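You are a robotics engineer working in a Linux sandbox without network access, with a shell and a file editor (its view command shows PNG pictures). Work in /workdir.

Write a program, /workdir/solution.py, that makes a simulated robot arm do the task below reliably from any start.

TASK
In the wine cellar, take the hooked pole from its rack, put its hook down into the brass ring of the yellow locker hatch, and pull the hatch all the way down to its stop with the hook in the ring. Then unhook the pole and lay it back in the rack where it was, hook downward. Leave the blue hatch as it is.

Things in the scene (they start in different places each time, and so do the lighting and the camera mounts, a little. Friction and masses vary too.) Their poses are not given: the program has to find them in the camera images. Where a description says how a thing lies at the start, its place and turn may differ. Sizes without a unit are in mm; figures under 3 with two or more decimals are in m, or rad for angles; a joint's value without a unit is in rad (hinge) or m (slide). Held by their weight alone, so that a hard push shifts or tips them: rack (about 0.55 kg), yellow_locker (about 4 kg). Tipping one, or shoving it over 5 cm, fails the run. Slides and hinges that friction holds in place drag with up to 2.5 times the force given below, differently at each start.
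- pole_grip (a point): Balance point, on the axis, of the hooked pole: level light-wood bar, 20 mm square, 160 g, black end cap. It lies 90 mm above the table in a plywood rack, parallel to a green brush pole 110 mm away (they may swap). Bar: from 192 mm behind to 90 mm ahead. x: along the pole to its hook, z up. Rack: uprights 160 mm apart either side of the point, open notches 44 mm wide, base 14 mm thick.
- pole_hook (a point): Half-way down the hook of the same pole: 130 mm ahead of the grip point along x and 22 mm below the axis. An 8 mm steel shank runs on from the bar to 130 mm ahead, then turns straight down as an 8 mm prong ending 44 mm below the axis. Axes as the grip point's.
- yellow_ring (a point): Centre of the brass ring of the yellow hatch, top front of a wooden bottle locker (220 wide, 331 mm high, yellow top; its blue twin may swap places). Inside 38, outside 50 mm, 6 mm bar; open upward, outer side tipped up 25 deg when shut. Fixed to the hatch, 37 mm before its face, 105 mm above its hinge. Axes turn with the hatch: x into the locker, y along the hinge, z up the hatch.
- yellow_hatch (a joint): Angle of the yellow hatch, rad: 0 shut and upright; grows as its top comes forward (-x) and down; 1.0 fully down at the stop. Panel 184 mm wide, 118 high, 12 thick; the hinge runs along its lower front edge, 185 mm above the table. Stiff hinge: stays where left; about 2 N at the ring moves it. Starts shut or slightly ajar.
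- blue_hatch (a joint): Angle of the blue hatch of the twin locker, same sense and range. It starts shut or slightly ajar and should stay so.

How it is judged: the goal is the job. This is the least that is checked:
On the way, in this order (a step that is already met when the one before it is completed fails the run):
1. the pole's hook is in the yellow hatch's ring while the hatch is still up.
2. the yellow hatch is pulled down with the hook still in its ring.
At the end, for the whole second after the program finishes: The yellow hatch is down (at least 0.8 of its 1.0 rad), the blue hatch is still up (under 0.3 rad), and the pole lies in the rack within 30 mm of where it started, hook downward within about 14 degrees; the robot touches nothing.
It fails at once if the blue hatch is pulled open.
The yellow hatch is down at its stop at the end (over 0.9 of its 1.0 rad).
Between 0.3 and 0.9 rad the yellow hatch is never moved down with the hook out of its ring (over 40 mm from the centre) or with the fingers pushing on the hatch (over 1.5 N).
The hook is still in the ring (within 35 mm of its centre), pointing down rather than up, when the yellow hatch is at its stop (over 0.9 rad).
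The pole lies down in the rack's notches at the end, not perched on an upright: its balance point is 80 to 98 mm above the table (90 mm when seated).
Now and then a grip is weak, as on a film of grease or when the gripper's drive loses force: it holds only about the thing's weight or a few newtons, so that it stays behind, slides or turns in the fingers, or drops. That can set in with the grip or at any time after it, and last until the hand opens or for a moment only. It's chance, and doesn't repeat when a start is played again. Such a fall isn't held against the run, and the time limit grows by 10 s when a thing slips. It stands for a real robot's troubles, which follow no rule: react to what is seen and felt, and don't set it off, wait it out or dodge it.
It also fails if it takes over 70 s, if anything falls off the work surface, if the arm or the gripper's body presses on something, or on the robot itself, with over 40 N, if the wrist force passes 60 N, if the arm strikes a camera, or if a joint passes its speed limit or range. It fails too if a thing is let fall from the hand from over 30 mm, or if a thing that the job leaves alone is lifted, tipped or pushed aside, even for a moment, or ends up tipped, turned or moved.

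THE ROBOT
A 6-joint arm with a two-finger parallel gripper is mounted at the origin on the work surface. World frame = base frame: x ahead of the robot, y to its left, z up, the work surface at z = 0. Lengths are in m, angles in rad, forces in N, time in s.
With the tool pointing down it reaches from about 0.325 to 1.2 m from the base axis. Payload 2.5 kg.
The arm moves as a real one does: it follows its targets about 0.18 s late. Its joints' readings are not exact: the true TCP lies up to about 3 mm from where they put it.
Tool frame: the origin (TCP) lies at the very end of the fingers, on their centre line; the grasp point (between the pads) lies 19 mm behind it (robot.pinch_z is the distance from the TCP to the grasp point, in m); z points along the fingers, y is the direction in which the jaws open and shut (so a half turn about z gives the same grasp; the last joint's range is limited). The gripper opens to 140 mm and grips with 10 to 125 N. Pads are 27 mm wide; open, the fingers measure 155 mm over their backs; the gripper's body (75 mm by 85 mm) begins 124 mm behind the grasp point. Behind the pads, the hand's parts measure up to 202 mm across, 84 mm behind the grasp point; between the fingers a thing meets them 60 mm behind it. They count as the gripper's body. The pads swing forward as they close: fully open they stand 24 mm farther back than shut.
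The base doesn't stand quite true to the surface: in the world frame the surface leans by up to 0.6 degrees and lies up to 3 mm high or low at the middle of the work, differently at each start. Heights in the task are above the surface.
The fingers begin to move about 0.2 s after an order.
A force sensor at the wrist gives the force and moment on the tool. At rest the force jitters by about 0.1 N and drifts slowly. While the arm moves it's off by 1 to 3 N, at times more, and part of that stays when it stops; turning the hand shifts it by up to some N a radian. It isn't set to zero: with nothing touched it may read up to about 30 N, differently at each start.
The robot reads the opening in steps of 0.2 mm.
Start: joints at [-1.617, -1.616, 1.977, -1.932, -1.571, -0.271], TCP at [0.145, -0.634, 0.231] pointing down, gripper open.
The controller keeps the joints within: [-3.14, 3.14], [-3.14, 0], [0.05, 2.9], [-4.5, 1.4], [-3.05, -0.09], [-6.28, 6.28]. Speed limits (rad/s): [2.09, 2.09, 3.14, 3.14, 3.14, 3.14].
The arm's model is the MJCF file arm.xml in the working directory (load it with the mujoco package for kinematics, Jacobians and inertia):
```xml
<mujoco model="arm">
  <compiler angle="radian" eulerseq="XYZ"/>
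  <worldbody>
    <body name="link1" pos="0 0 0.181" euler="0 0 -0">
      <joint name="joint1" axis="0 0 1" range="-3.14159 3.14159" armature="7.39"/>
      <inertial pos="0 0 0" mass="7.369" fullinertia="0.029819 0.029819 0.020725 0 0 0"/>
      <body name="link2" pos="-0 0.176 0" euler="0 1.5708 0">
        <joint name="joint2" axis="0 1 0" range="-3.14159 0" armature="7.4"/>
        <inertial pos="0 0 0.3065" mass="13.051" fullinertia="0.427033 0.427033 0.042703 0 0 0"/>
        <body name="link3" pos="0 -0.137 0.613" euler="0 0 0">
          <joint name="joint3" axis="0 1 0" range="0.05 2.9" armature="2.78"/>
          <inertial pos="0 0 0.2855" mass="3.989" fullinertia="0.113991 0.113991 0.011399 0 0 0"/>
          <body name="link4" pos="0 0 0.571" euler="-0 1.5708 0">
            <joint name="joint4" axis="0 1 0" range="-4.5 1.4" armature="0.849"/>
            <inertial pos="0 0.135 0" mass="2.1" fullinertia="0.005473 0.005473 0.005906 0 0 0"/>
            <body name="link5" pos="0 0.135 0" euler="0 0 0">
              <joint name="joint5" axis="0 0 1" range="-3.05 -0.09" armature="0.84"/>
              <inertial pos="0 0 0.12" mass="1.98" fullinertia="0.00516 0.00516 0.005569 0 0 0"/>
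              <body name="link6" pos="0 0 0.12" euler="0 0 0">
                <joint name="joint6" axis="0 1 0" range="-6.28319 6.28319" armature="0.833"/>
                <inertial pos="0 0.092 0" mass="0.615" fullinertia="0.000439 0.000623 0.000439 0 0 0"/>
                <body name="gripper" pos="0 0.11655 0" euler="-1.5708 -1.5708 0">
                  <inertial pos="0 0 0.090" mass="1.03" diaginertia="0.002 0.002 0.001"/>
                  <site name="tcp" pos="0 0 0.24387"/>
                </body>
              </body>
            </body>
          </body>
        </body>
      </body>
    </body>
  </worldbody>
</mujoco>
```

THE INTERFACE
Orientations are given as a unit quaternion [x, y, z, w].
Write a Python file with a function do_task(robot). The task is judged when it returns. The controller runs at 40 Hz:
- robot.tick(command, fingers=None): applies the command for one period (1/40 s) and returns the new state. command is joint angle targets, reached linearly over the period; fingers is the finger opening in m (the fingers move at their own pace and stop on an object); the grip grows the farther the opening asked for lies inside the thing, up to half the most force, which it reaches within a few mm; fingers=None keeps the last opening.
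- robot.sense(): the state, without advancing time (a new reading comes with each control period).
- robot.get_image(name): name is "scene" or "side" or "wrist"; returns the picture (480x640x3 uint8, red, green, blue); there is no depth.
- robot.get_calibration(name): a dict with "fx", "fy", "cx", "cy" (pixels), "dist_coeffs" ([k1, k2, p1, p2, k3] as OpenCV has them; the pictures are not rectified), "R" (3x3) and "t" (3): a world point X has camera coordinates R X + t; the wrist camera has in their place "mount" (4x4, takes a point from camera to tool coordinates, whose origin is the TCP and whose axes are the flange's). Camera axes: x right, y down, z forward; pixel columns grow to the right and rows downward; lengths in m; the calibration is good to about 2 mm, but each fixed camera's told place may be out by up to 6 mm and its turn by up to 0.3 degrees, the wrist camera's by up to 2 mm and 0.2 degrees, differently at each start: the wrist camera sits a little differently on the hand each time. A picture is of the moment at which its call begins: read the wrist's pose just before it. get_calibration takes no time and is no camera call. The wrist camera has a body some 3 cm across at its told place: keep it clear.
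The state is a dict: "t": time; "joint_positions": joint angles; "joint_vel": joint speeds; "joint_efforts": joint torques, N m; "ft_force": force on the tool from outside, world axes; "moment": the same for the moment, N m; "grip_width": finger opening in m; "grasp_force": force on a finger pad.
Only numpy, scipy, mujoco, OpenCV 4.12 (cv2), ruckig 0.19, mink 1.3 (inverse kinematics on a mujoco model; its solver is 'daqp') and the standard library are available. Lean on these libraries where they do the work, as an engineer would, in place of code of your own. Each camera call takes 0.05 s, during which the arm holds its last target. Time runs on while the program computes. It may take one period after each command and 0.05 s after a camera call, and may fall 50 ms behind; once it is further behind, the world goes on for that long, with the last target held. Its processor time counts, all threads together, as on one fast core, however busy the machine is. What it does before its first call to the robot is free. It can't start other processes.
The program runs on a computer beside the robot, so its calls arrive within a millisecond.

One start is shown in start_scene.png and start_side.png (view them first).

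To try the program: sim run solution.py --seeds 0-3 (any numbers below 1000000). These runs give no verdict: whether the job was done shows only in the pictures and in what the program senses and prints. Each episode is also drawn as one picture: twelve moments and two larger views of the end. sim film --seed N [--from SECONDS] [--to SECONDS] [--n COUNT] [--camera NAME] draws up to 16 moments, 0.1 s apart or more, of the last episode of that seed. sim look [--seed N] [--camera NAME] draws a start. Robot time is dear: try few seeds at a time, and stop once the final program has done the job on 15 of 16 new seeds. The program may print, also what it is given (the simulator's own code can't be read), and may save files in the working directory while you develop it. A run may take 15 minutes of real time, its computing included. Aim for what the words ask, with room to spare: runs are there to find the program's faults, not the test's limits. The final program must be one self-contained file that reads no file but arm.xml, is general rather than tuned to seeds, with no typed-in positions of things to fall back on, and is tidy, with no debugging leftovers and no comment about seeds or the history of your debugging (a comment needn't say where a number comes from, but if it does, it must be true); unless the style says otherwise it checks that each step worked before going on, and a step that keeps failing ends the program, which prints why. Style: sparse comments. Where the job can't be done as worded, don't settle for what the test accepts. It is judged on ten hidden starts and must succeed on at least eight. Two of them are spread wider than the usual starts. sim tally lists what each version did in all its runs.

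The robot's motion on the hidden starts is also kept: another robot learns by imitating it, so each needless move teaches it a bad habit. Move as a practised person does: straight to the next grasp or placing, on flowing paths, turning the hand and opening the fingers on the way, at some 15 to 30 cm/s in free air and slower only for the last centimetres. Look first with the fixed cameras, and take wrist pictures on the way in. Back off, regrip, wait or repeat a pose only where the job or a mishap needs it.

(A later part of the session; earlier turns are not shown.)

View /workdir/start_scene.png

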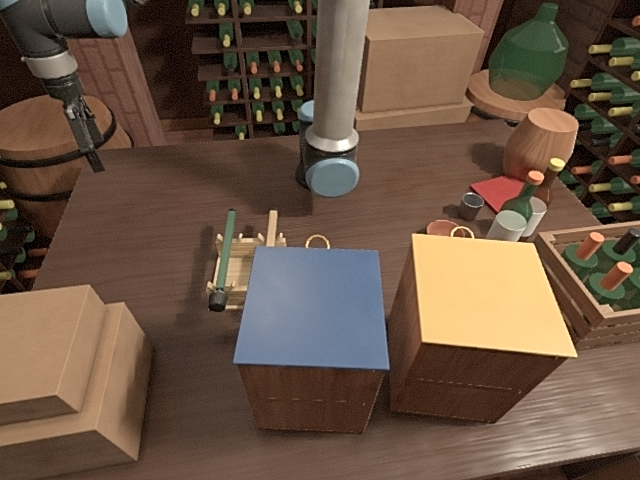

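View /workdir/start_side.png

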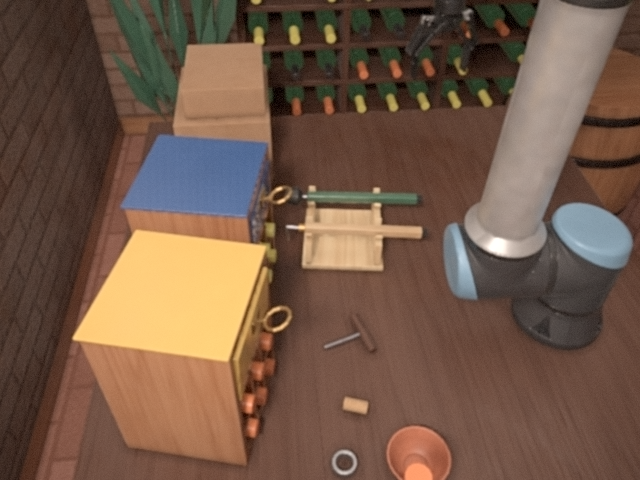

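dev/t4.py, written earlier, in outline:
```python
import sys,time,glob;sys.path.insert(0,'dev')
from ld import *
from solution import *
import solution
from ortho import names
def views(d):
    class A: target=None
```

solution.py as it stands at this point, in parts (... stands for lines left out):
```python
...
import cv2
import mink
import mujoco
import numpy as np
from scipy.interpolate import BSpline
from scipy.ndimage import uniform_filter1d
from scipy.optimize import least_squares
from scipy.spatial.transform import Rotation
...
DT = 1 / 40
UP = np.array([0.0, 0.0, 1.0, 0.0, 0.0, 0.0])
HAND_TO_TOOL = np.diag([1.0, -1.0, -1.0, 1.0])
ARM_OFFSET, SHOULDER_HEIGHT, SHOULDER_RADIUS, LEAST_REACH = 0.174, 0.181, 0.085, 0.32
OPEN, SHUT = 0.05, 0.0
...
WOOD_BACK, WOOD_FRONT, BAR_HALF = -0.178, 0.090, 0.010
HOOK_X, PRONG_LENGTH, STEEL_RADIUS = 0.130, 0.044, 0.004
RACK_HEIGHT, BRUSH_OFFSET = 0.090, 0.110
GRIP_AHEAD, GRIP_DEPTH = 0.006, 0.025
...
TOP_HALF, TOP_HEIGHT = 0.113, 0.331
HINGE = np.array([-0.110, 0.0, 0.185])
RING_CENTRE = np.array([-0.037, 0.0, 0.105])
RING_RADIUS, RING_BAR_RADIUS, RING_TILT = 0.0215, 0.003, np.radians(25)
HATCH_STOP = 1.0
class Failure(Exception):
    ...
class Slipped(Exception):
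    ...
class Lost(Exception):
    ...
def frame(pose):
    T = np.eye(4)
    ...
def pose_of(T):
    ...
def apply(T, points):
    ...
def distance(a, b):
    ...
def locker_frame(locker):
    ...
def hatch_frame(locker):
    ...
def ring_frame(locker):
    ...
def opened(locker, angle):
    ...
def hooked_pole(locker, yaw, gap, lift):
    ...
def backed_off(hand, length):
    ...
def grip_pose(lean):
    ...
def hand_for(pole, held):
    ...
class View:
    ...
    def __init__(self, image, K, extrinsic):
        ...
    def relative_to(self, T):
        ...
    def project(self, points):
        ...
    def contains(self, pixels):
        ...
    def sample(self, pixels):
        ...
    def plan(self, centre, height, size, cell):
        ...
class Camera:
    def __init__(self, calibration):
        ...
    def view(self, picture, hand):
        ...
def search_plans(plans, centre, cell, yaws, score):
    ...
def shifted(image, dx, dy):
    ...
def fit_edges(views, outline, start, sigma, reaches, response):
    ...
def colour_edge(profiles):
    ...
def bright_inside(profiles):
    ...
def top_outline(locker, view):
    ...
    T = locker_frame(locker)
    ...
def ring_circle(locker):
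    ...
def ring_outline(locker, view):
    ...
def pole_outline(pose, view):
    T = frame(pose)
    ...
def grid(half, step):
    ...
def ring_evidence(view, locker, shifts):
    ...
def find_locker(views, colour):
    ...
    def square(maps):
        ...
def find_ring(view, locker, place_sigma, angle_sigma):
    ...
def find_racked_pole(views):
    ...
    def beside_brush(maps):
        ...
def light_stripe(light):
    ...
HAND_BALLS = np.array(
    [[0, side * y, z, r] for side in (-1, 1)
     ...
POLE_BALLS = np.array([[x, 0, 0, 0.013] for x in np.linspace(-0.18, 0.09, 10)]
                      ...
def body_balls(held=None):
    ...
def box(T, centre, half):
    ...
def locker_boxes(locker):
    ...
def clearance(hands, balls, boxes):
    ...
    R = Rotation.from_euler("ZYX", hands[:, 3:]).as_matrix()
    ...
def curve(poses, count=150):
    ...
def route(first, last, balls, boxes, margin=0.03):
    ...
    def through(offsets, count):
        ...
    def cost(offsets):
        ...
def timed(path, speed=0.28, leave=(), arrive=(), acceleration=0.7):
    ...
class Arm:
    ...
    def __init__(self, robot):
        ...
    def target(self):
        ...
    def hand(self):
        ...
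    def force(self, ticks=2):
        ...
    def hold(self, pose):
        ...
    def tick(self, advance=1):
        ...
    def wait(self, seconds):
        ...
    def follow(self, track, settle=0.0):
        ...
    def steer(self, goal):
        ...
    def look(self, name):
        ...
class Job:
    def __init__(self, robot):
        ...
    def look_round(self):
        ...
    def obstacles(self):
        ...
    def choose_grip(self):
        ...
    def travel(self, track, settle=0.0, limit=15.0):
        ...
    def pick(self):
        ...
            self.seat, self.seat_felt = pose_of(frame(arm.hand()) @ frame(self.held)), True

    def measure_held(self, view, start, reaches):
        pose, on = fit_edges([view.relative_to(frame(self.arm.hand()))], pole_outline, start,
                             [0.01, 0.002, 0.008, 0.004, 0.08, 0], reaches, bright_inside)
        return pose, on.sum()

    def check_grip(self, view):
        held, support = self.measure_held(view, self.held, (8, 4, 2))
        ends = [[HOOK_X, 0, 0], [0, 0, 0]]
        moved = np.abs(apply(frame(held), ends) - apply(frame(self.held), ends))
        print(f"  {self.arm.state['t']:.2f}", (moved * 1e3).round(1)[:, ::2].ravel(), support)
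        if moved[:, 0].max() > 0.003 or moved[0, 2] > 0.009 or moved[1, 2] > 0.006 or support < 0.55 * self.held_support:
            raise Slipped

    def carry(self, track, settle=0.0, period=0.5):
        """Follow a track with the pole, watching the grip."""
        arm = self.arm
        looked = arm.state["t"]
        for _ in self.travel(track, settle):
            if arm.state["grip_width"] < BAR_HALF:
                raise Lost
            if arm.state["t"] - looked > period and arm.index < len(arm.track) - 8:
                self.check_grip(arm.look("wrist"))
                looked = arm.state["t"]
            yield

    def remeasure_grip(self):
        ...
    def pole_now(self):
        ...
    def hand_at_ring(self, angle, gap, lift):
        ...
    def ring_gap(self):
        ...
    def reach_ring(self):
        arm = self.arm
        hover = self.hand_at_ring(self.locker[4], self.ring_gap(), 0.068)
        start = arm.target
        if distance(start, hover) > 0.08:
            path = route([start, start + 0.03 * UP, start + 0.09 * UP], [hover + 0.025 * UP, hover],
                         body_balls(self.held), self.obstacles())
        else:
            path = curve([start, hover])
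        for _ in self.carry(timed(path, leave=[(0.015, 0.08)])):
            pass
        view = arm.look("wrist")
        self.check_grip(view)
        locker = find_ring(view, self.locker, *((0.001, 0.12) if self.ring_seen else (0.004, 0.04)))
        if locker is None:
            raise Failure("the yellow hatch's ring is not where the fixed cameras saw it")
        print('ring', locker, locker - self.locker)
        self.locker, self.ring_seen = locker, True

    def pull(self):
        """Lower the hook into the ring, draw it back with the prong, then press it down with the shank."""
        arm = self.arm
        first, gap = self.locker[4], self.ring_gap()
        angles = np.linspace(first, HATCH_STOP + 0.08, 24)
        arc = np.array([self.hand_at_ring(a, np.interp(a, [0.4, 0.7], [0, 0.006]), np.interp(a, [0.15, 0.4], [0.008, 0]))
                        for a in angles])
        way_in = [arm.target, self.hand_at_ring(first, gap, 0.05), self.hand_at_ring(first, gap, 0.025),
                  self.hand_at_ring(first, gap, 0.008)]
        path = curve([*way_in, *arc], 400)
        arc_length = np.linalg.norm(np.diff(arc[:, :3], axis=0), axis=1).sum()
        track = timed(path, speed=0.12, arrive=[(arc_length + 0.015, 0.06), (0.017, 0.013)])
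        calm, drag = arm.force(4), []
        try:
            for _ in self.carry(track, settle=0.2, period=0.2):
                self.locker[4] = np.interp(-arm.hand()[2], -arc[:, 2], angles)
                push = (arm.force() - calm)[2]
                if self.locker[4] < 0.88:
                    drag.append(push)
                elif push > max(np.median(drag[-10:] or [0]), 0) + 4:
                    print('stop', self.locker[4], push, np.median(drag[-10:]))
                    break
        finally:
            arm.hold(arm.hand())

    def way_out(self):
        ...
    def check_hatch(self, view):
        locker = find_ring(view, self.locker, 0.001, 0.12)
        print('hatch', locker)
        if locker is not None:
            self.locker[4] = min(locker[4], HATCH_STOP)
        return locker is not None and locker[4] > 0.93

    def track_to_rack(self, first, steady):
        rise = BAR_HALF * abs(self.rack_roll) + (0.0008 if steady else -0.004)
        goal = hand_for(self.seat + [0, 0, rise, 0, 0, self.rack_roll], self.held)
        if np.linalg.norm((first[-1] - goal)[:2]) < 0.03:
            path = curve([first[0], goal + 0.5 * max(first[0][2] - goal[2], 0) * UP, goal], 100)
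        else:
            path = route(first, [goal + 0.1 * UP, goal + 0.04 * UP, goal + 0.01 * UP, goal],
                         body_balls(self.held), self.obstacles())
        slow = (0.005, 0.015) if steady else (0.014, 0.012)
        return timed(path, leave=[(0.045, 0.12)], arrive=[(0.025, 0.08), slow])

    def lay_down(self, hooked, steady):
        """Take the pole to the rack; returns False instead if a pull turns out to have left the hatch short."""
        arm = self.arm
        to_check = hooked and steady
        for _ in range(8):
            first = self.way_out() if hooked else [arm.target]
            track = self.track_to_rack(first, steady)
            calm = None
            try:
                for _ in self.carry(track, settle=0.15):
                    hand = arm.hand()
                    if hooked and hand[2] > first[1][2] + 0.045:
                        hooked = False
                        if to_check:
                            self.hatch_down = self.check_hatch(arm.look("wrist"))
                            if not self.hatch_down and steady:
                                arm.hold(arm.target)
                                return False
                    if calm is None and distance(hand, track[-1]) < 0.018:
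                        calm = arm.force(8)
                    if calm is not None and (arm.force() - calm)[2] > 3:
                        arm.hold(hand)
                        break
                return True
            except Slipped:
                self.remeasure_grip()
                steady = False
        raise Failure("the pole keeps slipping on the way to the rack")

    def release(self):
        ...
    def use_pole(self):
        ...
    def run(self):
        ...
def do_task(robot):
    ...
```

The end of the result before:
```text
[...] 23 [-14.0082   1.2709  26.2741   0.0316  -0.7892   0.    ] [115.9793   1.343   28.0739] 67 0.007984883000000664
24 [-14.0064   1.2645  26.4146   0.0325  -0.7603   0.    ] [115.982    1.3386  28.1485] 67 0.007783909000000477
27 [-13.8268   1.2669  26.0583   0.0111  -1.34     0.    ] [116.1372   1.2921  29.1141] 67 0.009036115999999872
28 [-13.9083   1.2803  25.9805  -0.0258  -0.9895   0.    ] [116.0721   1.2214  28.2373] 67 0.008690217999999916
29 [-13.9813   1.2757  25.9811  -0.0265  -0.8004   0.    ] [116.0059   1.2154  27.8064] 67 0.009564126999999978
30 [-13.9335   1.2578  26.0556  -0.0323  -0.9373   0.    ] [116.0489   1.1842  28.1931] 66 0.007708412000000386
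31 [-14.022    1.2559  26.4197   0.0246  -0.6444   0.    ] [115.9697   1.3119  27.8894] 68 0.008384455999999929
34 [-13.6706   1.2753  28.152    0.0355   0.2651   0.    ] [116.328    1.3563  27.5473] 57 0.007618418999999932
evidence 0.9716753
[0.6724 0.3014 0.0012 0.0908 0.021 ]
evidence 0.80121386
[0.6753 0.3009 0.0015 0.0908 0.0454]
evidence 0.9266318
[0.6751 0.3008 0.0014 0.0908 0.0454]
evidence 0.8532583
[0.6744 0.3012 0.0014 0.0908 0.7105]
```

```bash
cd /workdir; cat > dev/ed.py <<'E'
s=open('solution.py').read()
def rep(a,b):
    global s
    assert s.count(a)==1,(s.count(a),a)
    s=s.replace(a,b)
def between(a,b,new):
    global s
    i=s.index(a);j=s.index(b,i);s=s[:i]+new+s[j:]
def save(): open('solution.py','w').write(s)
E
python - <<'E'
import sys;sys.path.insert(0,'dev')
from ed import *
between("    def track_to_rack","    def lay_down",'''    def track_to_rack(self, first, steady):
        rise = BAR_HALF * abs(self.rack_roll) + (0.0008 if steady else -0.004)
        laid = self.seat + [0, 0, rise, 0, 0, self.rack_roll]
        goal, balls = hand_for(laid, self.held), body_balls(self.held)
        up = np.r_[frame(hand_for(laid, self.grip))[:3, 2], 0, 0, 0]
        if np.linalg.norm((first[-1] - goal)[:2]) < 0.03 and first[-1][2] < goal[2] + 0.1:
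            path = curve([first[0], goal + 0.5 * max(first[0][2] - goal[2], 0) * up, goal], 100)
        else:
            roomy = clearance(goal + 0.1 * up, balls, locker_boxes(self.locker))[0] > 0.025
            path = route(first, [goal + d * up for d in (0.1 if roomy else 0.07, 0.04, 0.01, 0)], balls, self.obstacles())
        slow = (0.005, 0.015) if steady else (0.014, 0.012)
        return timed(path, leave=[(0.045, 0.12)], arrive=[(0.025, 0.08), slow])

''')
between("    def check_grip","    def carry",'''    def check_grip(self, view, tolerance):
        held, support = self.measure_held(view, self.held, (8, 4, 2))
        ends = [[HOOK_X, 0, 0], [0, 0, 0]]
        moved = np.abs(apply(frame(held), ends) - apply(frame(self.held), ends))
        print(f"  {self.arm.state['t']:.2f}", (moved * 1e3).round(1)[:, ::2].ravel(), support)
        if (moved[:, 0].max() > 0.003 or moved[0, 2] > tolerance or moved[1, 2] > 0.007
                or support < 0.55 * self.held_support):
            raise Slipped

''')
rep("def carry(self, track, settle=0.0, period=0.5):","def carry(self, track, settle=0.0, period=0.5, tolerance=0.014):")
rep('self.check_grip(arm.look("wrist"))','self.check_grip(arm.look("wrist"), tolerance)')
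rep('self.check_grip(view)','self.check_grip(view, 0.008)')
rep("settle=0.2, period=0.2)","settle=0.2, period=0.2, tolerance=0.008)")
save()
E
cat > dev/go.sh <<'E'
cd /workdir; cat solution.py $2 dev/log.py > dev/run.py; sim run dev/run.py --seeds $1
E
time bash dev/go.sh 0-1
```

```text
seed 0: ran (23.88 s, 0.16 s of it while the program computed)
  peaks (forces smoothed over 0.04 s; joint_speed as a share of its limit): {'wrist_N': 9.68, 'joint_speed': 0.2}
  printed:
    pick [ 0.4348 -0.3609  0.0921  0.1864  0.      0.    ] [ 0.001  -0.0023  0.0021 -0.0201  0.      0.    ] 0.8785714285714286
    pick [ 0.4348 -0.3609  0.0922  0.1868  0.      0.    ] [-0.     -0.      0.0001  0.0004  0.      0.    ] 0.7821428571428571
    held [-0.005   0.0013  0.0246  0.0081  0.0003  0.    ] [-0.005   0.0013  0.0181  0.0081  0.1078  0.    ] 63 0.018128 61.596879959106445
      4.22 [ 2.  21.9  1.   6.4] 63
    The pole slipped in the fingers: taking it back to the rack for a new grip.
    remeasured (array([-0.0049,  0.0013,  0.0185,  0.0096,  0.1201,  0.    ]), np.int64(59))
      4.97 [1.3 1.7 1.1 0.2] 65
      5.52 [1.2 2.2 1.1 1. ] 64
    laid [ 0.0016  0.001  -0.0145 -0.0071  0.      0.    ] 0.7571428571428571
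    pick [ 0.4387 -0.358   0.0659  0.1876  0.     -0.0007] [ 0.0014  0.0007 -0.0118 -0.0002  0.      0.    ] 0.8785714285714286
    pick [ 0.4392 -0.3578  0.0619  0.1876  0.     -0.0007] [ 0.0005  0.0002 -0.004  -0.      0.      0.    ] 0.8928571428571429
    held [-0.0083  0.0021  0.0247 -0.0005  0.0002  0.    ] [-0.0083  0.0021  0.0382 -0.0005 -0.0163  0.    ] 76 0.019364 61.34030342102051
      9.02 [ 1.1 16.   1.  11.6] 77
    The pole slipped in the fingers: taking it back to the rack for a new grip.
    remeasured (array([-0.0092,  0.0023,  0.0357, -0.0022, -0.0411,  0.    ]), np.int64(76))
      9.77 [0.2 4.1 0.3 1.1] 78
      10.32 [0.1 1.4 0.2 0.8] 74
      10.87 [0.  2.2 0.1 1.6] 73
    laid [-0.0006 -0.0008 -0.0078  0.0073  0.      0.    ] 0.5
    pick [ 0.4345 -0.3599  0.07    0.1989  0.     -0.0007] [-0.0006  0.0006 -0.0143 -0.0034  0.      0.    ] 0.85
    pick [ 0.4343 -0.3599  0.0661  0.1988  0.     -0.0007] [-0.0002  0.0001 -0.004  -0.0001  0.      0.    ] 0.8642857142857143
    held [-0.003   0.0021  0.0247 -0.0008  0.0002  0.    ] [-0.003   0.0021  0.0332 -0.0008 -0.0131  0.    ] 75 0.019364 61.31518363952637
      14.22 [ 1.1 12.2  1.   8.5] 77
    The pole slipped in the fingers: taking it back to the rack for a new grip.
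    remeasured (array([-0.004 ,  0.0021,  0.0334, -0.0007, -0.0192,  0.    ]), np.int64(74))
      14.97 [0. 1. 0. 0.] 74
      15.52 [0.  0.5 0.1 0.1] 72
      16.07 [0.  1.3 0.  0.3] 73
    laid [-0.0007 -0.001   0.0009 -0.0011  0.      0.    ] 0.6
    pick [ 0.4347 -0.3594  0.0725  0.1927  0.     -0.0007] [-0.0003  0.0013 -0.0206 -0.0011  0.      0.    ] 0.8357142857142857
    pick [ 0.4347 -0.3592  0.0664  0.193   0.     -0.0007] [-0.      0.0002 -0.0061  0.0003  0.      0.    ] 0.8785714285714286
    held [-0.0052  0.0021  0.0247 -0.0006  0.0002  0.    ] [-0.0052  0.0021  0.0335 -0.0006 -0.0105  0.    ] 79 0.019364 61.30828142166138
      19.38 [0.1 9.6 0.  7.4] 76
    The pole slipped in the fingers: taking it back to the rack for a new grip.
    remeasured (array([-0.0051,  0.0021,  0.0331, -0.0013, -0.0271,  0.    ]), np.int64(76))
      20.13 [0.  0.9 0.  0.7] 77
      20.68 [0.1 2.5 0.1 0.9] 71
    laid [-0.0004 -0.0012  0.0012  0.0031  0.      0.    ] 0.5714285714285714
    Stopped: the job is not done after four grips.
    log 42e124
seed 1: ran (25.32 s, 0.15 s of it while the program computed)
  peaks (forces smoothed over 0.04 s; joint_speed as a share of its limit): {'wrist_N': 10.97, 'joint_speed': 0.24}
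  printed:
    pick [ 0.5011 -0.2402  0.0924  0.0559  0.      0.    ] [ 0.0006  0.0007  0.0024 -0.0093  0.      0.    ] 0.5714285714285714
    pick [ 0.5009 -0.2398  0.091   0.0559  0.      0.    ] [-0.0002  0.0004 -0.0014 -0.      0.      0.    ] 0.6107142857142858
    held [-0.0048  0.0027  0.0245  0.0009  0.0005  0.    ] [-0.0048  0.0027  0.0206  0.0009  0.0145  0.    ] 57 0.018128 61.770758628845215
      4.65 [ 1.1 13.8  0.9  7.3] 57
    The pole slipped in the fingers: taking it back to the rack for a new grip.
    remeasured (array([-0.0061,  0.0024,  0.0227,  0.0115,  0.1496,  0.    ]), np.int64(54))
      5.40 [0.1 4.7 0.1 3.8] 54
    laid [ 0.003   0.0009 -0.0064 -0.006   0.      0.    ] 0.7428571428571429
    pick [ 0.5057 -0.2362  0.0811  0.0519  0.     -0.0006] [ 0.0004  0.0001 -0.0034  0.001   0.      0.    ] 0.8
    pick [ 0.506  -0.2361  0.0785  0.052   0.     -0.0006] [ 0.0004  0.0002 -0.0026  0.0002  0.      0.    ] 0.85
    held [-0.0082  0.0025  0.0246  0.0058  0.0005  0.    ] [-0.0082  0.0025  0.0349  0.0058  0.0059  0.    ] 56 0.018746 61.40596389770508
      9.12 [0.1 6.4 0.1 9.7] 49
    The pole slipped in the fingers: taking it back to the rack for a new grip.
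    remeasured (array([-0.0085,  0.0026,  0.0346,  0.0123,  0.0567,  0.    ]), np.int64(53))
      9.88 [0.7 5.5 0.1 1.2] 48
      10.43 [0.3 1.7 0.1 1.3] 57
    laid [ 0.0012  0.0002 -0.0052 -0.0059  0.      0.    ] 0.6071428571428571
    pick [ 0.5036 -0.2371  0.0831  0.0511  0.     -0.0006] [ 0.0002  0.     -0.0027  0.0002  0.      0.    ] 0.5785714285714286
    pick [ 0.5039 -0.2367  0.0783  0.0524  0.     -0.0006] [ 0.0003  0.0003 -0.0048  0.0013  0.      0.    ] 0.7357142857142858
    held [-0.0066  0.0027  0.0246  0.0022  0.0004  0.    ] [-0.0066  0.0027  0.0344  0.0022  0.008   0.    ] 54 0.018746 61.51296615600586
      13.97 [0.1 8.  0.1 9.4] 54
    The pole slipped in the fingers: taking it back to the rack for a new grip.
    remeasured (array([-0.0061,  0.0026,  0.0279,  0.0053,  0.2277,  0.    ]), np.int64(52))
      14.72 [ 1.2 21.3  0.9 10.2] 45
    remeasured (array([-0.0069,  0.0022,  0.0389,  0.01  ,  0.1506,  0.    ]), np.int64(49))
      15.47 [0.4 0.7 0.1 2. ] 53
    laid [ 0.0027  0.0005 -0.0048 -0.0081  0.      0.    ] 0.6714285714285714
    pick [ 0.5054 -0.2366  0.0835  0.0492  0.     -0.0006] [ 0.0004  0.0001 -0.0026  0.0004  0.      0.    ] 0.6928571428571428
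    pick [ 0.5057 -0.2365  0.0815  0.0499  0.     -0.0006] [ 0.0003  0.0001 -0.002   0.0007  0.      0.    ] 0.7214285714285714
    held [-0.0077  0.0026  0.0247  0.0033  0.0004  0.    ] [-0.0077  0.0026  0.0314  0.0033  0.012   0.    ] 59 0.01854 61.48659110069275
      18.70 [0.3 1.8 0.4 5.7] 47
      19.25 [0.1 0.7 0.2 5.7] 64
      19.80 [0.1 6.1 0.  9. ] 71
    The pole slipped in the fingers: taking it back to the rack for a new grip.
    remeasured (array([-0.0078,  0.0027,  0.0337,  0.0041,  0.0311,  0.    ]), np.int64(71))
      20.55 [0.1 1.5 0.  0.3] 67
      21.10 [0.3 4.9 0.2 0.4] 76
      21.65 [0.5 8.6 0.1 1.7] 47
      22.20 [0.3 7.7 0.  2.5] 55
      22.75 [0.3 7.3 0.1 3.5] 56
    laid [ 0.0007  0.0007 -0.0064  0.0036  0.      0.    ] 0.6285714285714286
    Stopped: the job is not done after four grips.
    log 25225f
seed 0 drawn, picture: /workdir/pics/film_18_0.png
seed 1 drawn, picture: /workdir/pics/film_18_1.png
2 run

real	2m31.971s
user	0m0.054s
sys	0m0.013s
```

```bash
cd /workdir; cat > dev/t6.py <<'E'
import sys;sys.path.insert(0,'dev')
from t4 import *
r=[]
for h,ids in (('42e124',(4,5,8)),('25225f',(4,5,33)),('be6b25',(11,14,24))):
    d=pickle.load(open(f'data/log_{h}.pkl','rb'));V=views(d);print(len(V),[(i,round(s['t'],2)) for i,(n,s,_) in enumerate(d['I'])])
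    for i in ids:
        i=min(i,len(V)-1)
        r.append(cv2.resize(V[i].image[:,260:362].astype('u1'),None,fx=2.15,fy=2.15,interpolation=cv2.INTER_CUBIC))
cv2.imwrite('/tmp/a.png',np.hstack(r)[...,::-1])
E
python dev/t6.py
```

View /tmp/a.png

```text
36 [(0, 0.0), (1, 0.05), (2, 2.19), (3, 2.54), (4, 3.67), (5, 4.22), (6, 4.42), (7, 4.97), (8, 5.52), (9, 6.92), (10, 7.02), (11, 7.12), (12, 8.47), (13, 9.02), (14, 9.22), (15, 9.77), (16, 10.32), (17, 10.87), (18, 12.29), (19, 12.39), (20, 12.49), (21, 13.67), (22, 14.22), (23, 14.42), (24, 14.97), (25, 15.52), (26, 16.07), (27, 17.49), (28, 17.59), (29, 17.69), (30, 18.84), (31, 19.38), (32, 19.58), (33, 20.13), (34, 20.68), (35, 22.53)]
39 [(0, 0.0), (1, 0.05), (2, 2.62), (3, 2.98), (4, 4.1), (5, 4.65), (6, 4.85), (7, 5.4), (8, 7.03), (9, 7.12), (10, 7.22), (11, 8.57), (12, 9.12), (13, 9.32), (14, 9.88), (15, 10.43), (16, 12.03), (17, 12.12), (18, 12.22), (19, 13.43), (20, 13.97), (21, 14.18), (22, 14.72), (23, 14.93), (24, 15.47), (25, 16.68), (26, 16.77), (27, 16.88), (28, 18.15), (29, 18.7), (30, 19.25), (31, 19.8), (32, 20.0), (33, 20.55), (34, 21.1), (35, 21.65), (36, 22.2), (37, 22.75), (38, 23.98)]
38 [(0, 0.0), (1, 0.05), (2, 0.47), (3, 0.82), (4, 1.18), (5, 1.52), (6, 1.88), (7, 2.23), (8, 2.58), (9, 2.73), (10, 3.9), (11, 5.15), (12, 5.58), (13, 5.92), (14, 6.28), (15, 6.62), (16, 6.97), (17, 7.33), (18, 7.67), (19, 8.03), (20, 8.38), (21, 8.72), (22, 9.07), (23, 9.43), (24, 9.47), (25, 9.53), (26, 9.57), (27, 11.03), (28, 11.6), (29, 12.1), (30, 12.6), (31, 14.12), (32, 14.18), (33, 14.22), (34, 19.3), (35, 21.32), (36, 21.38), (37, 21.43)]
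```

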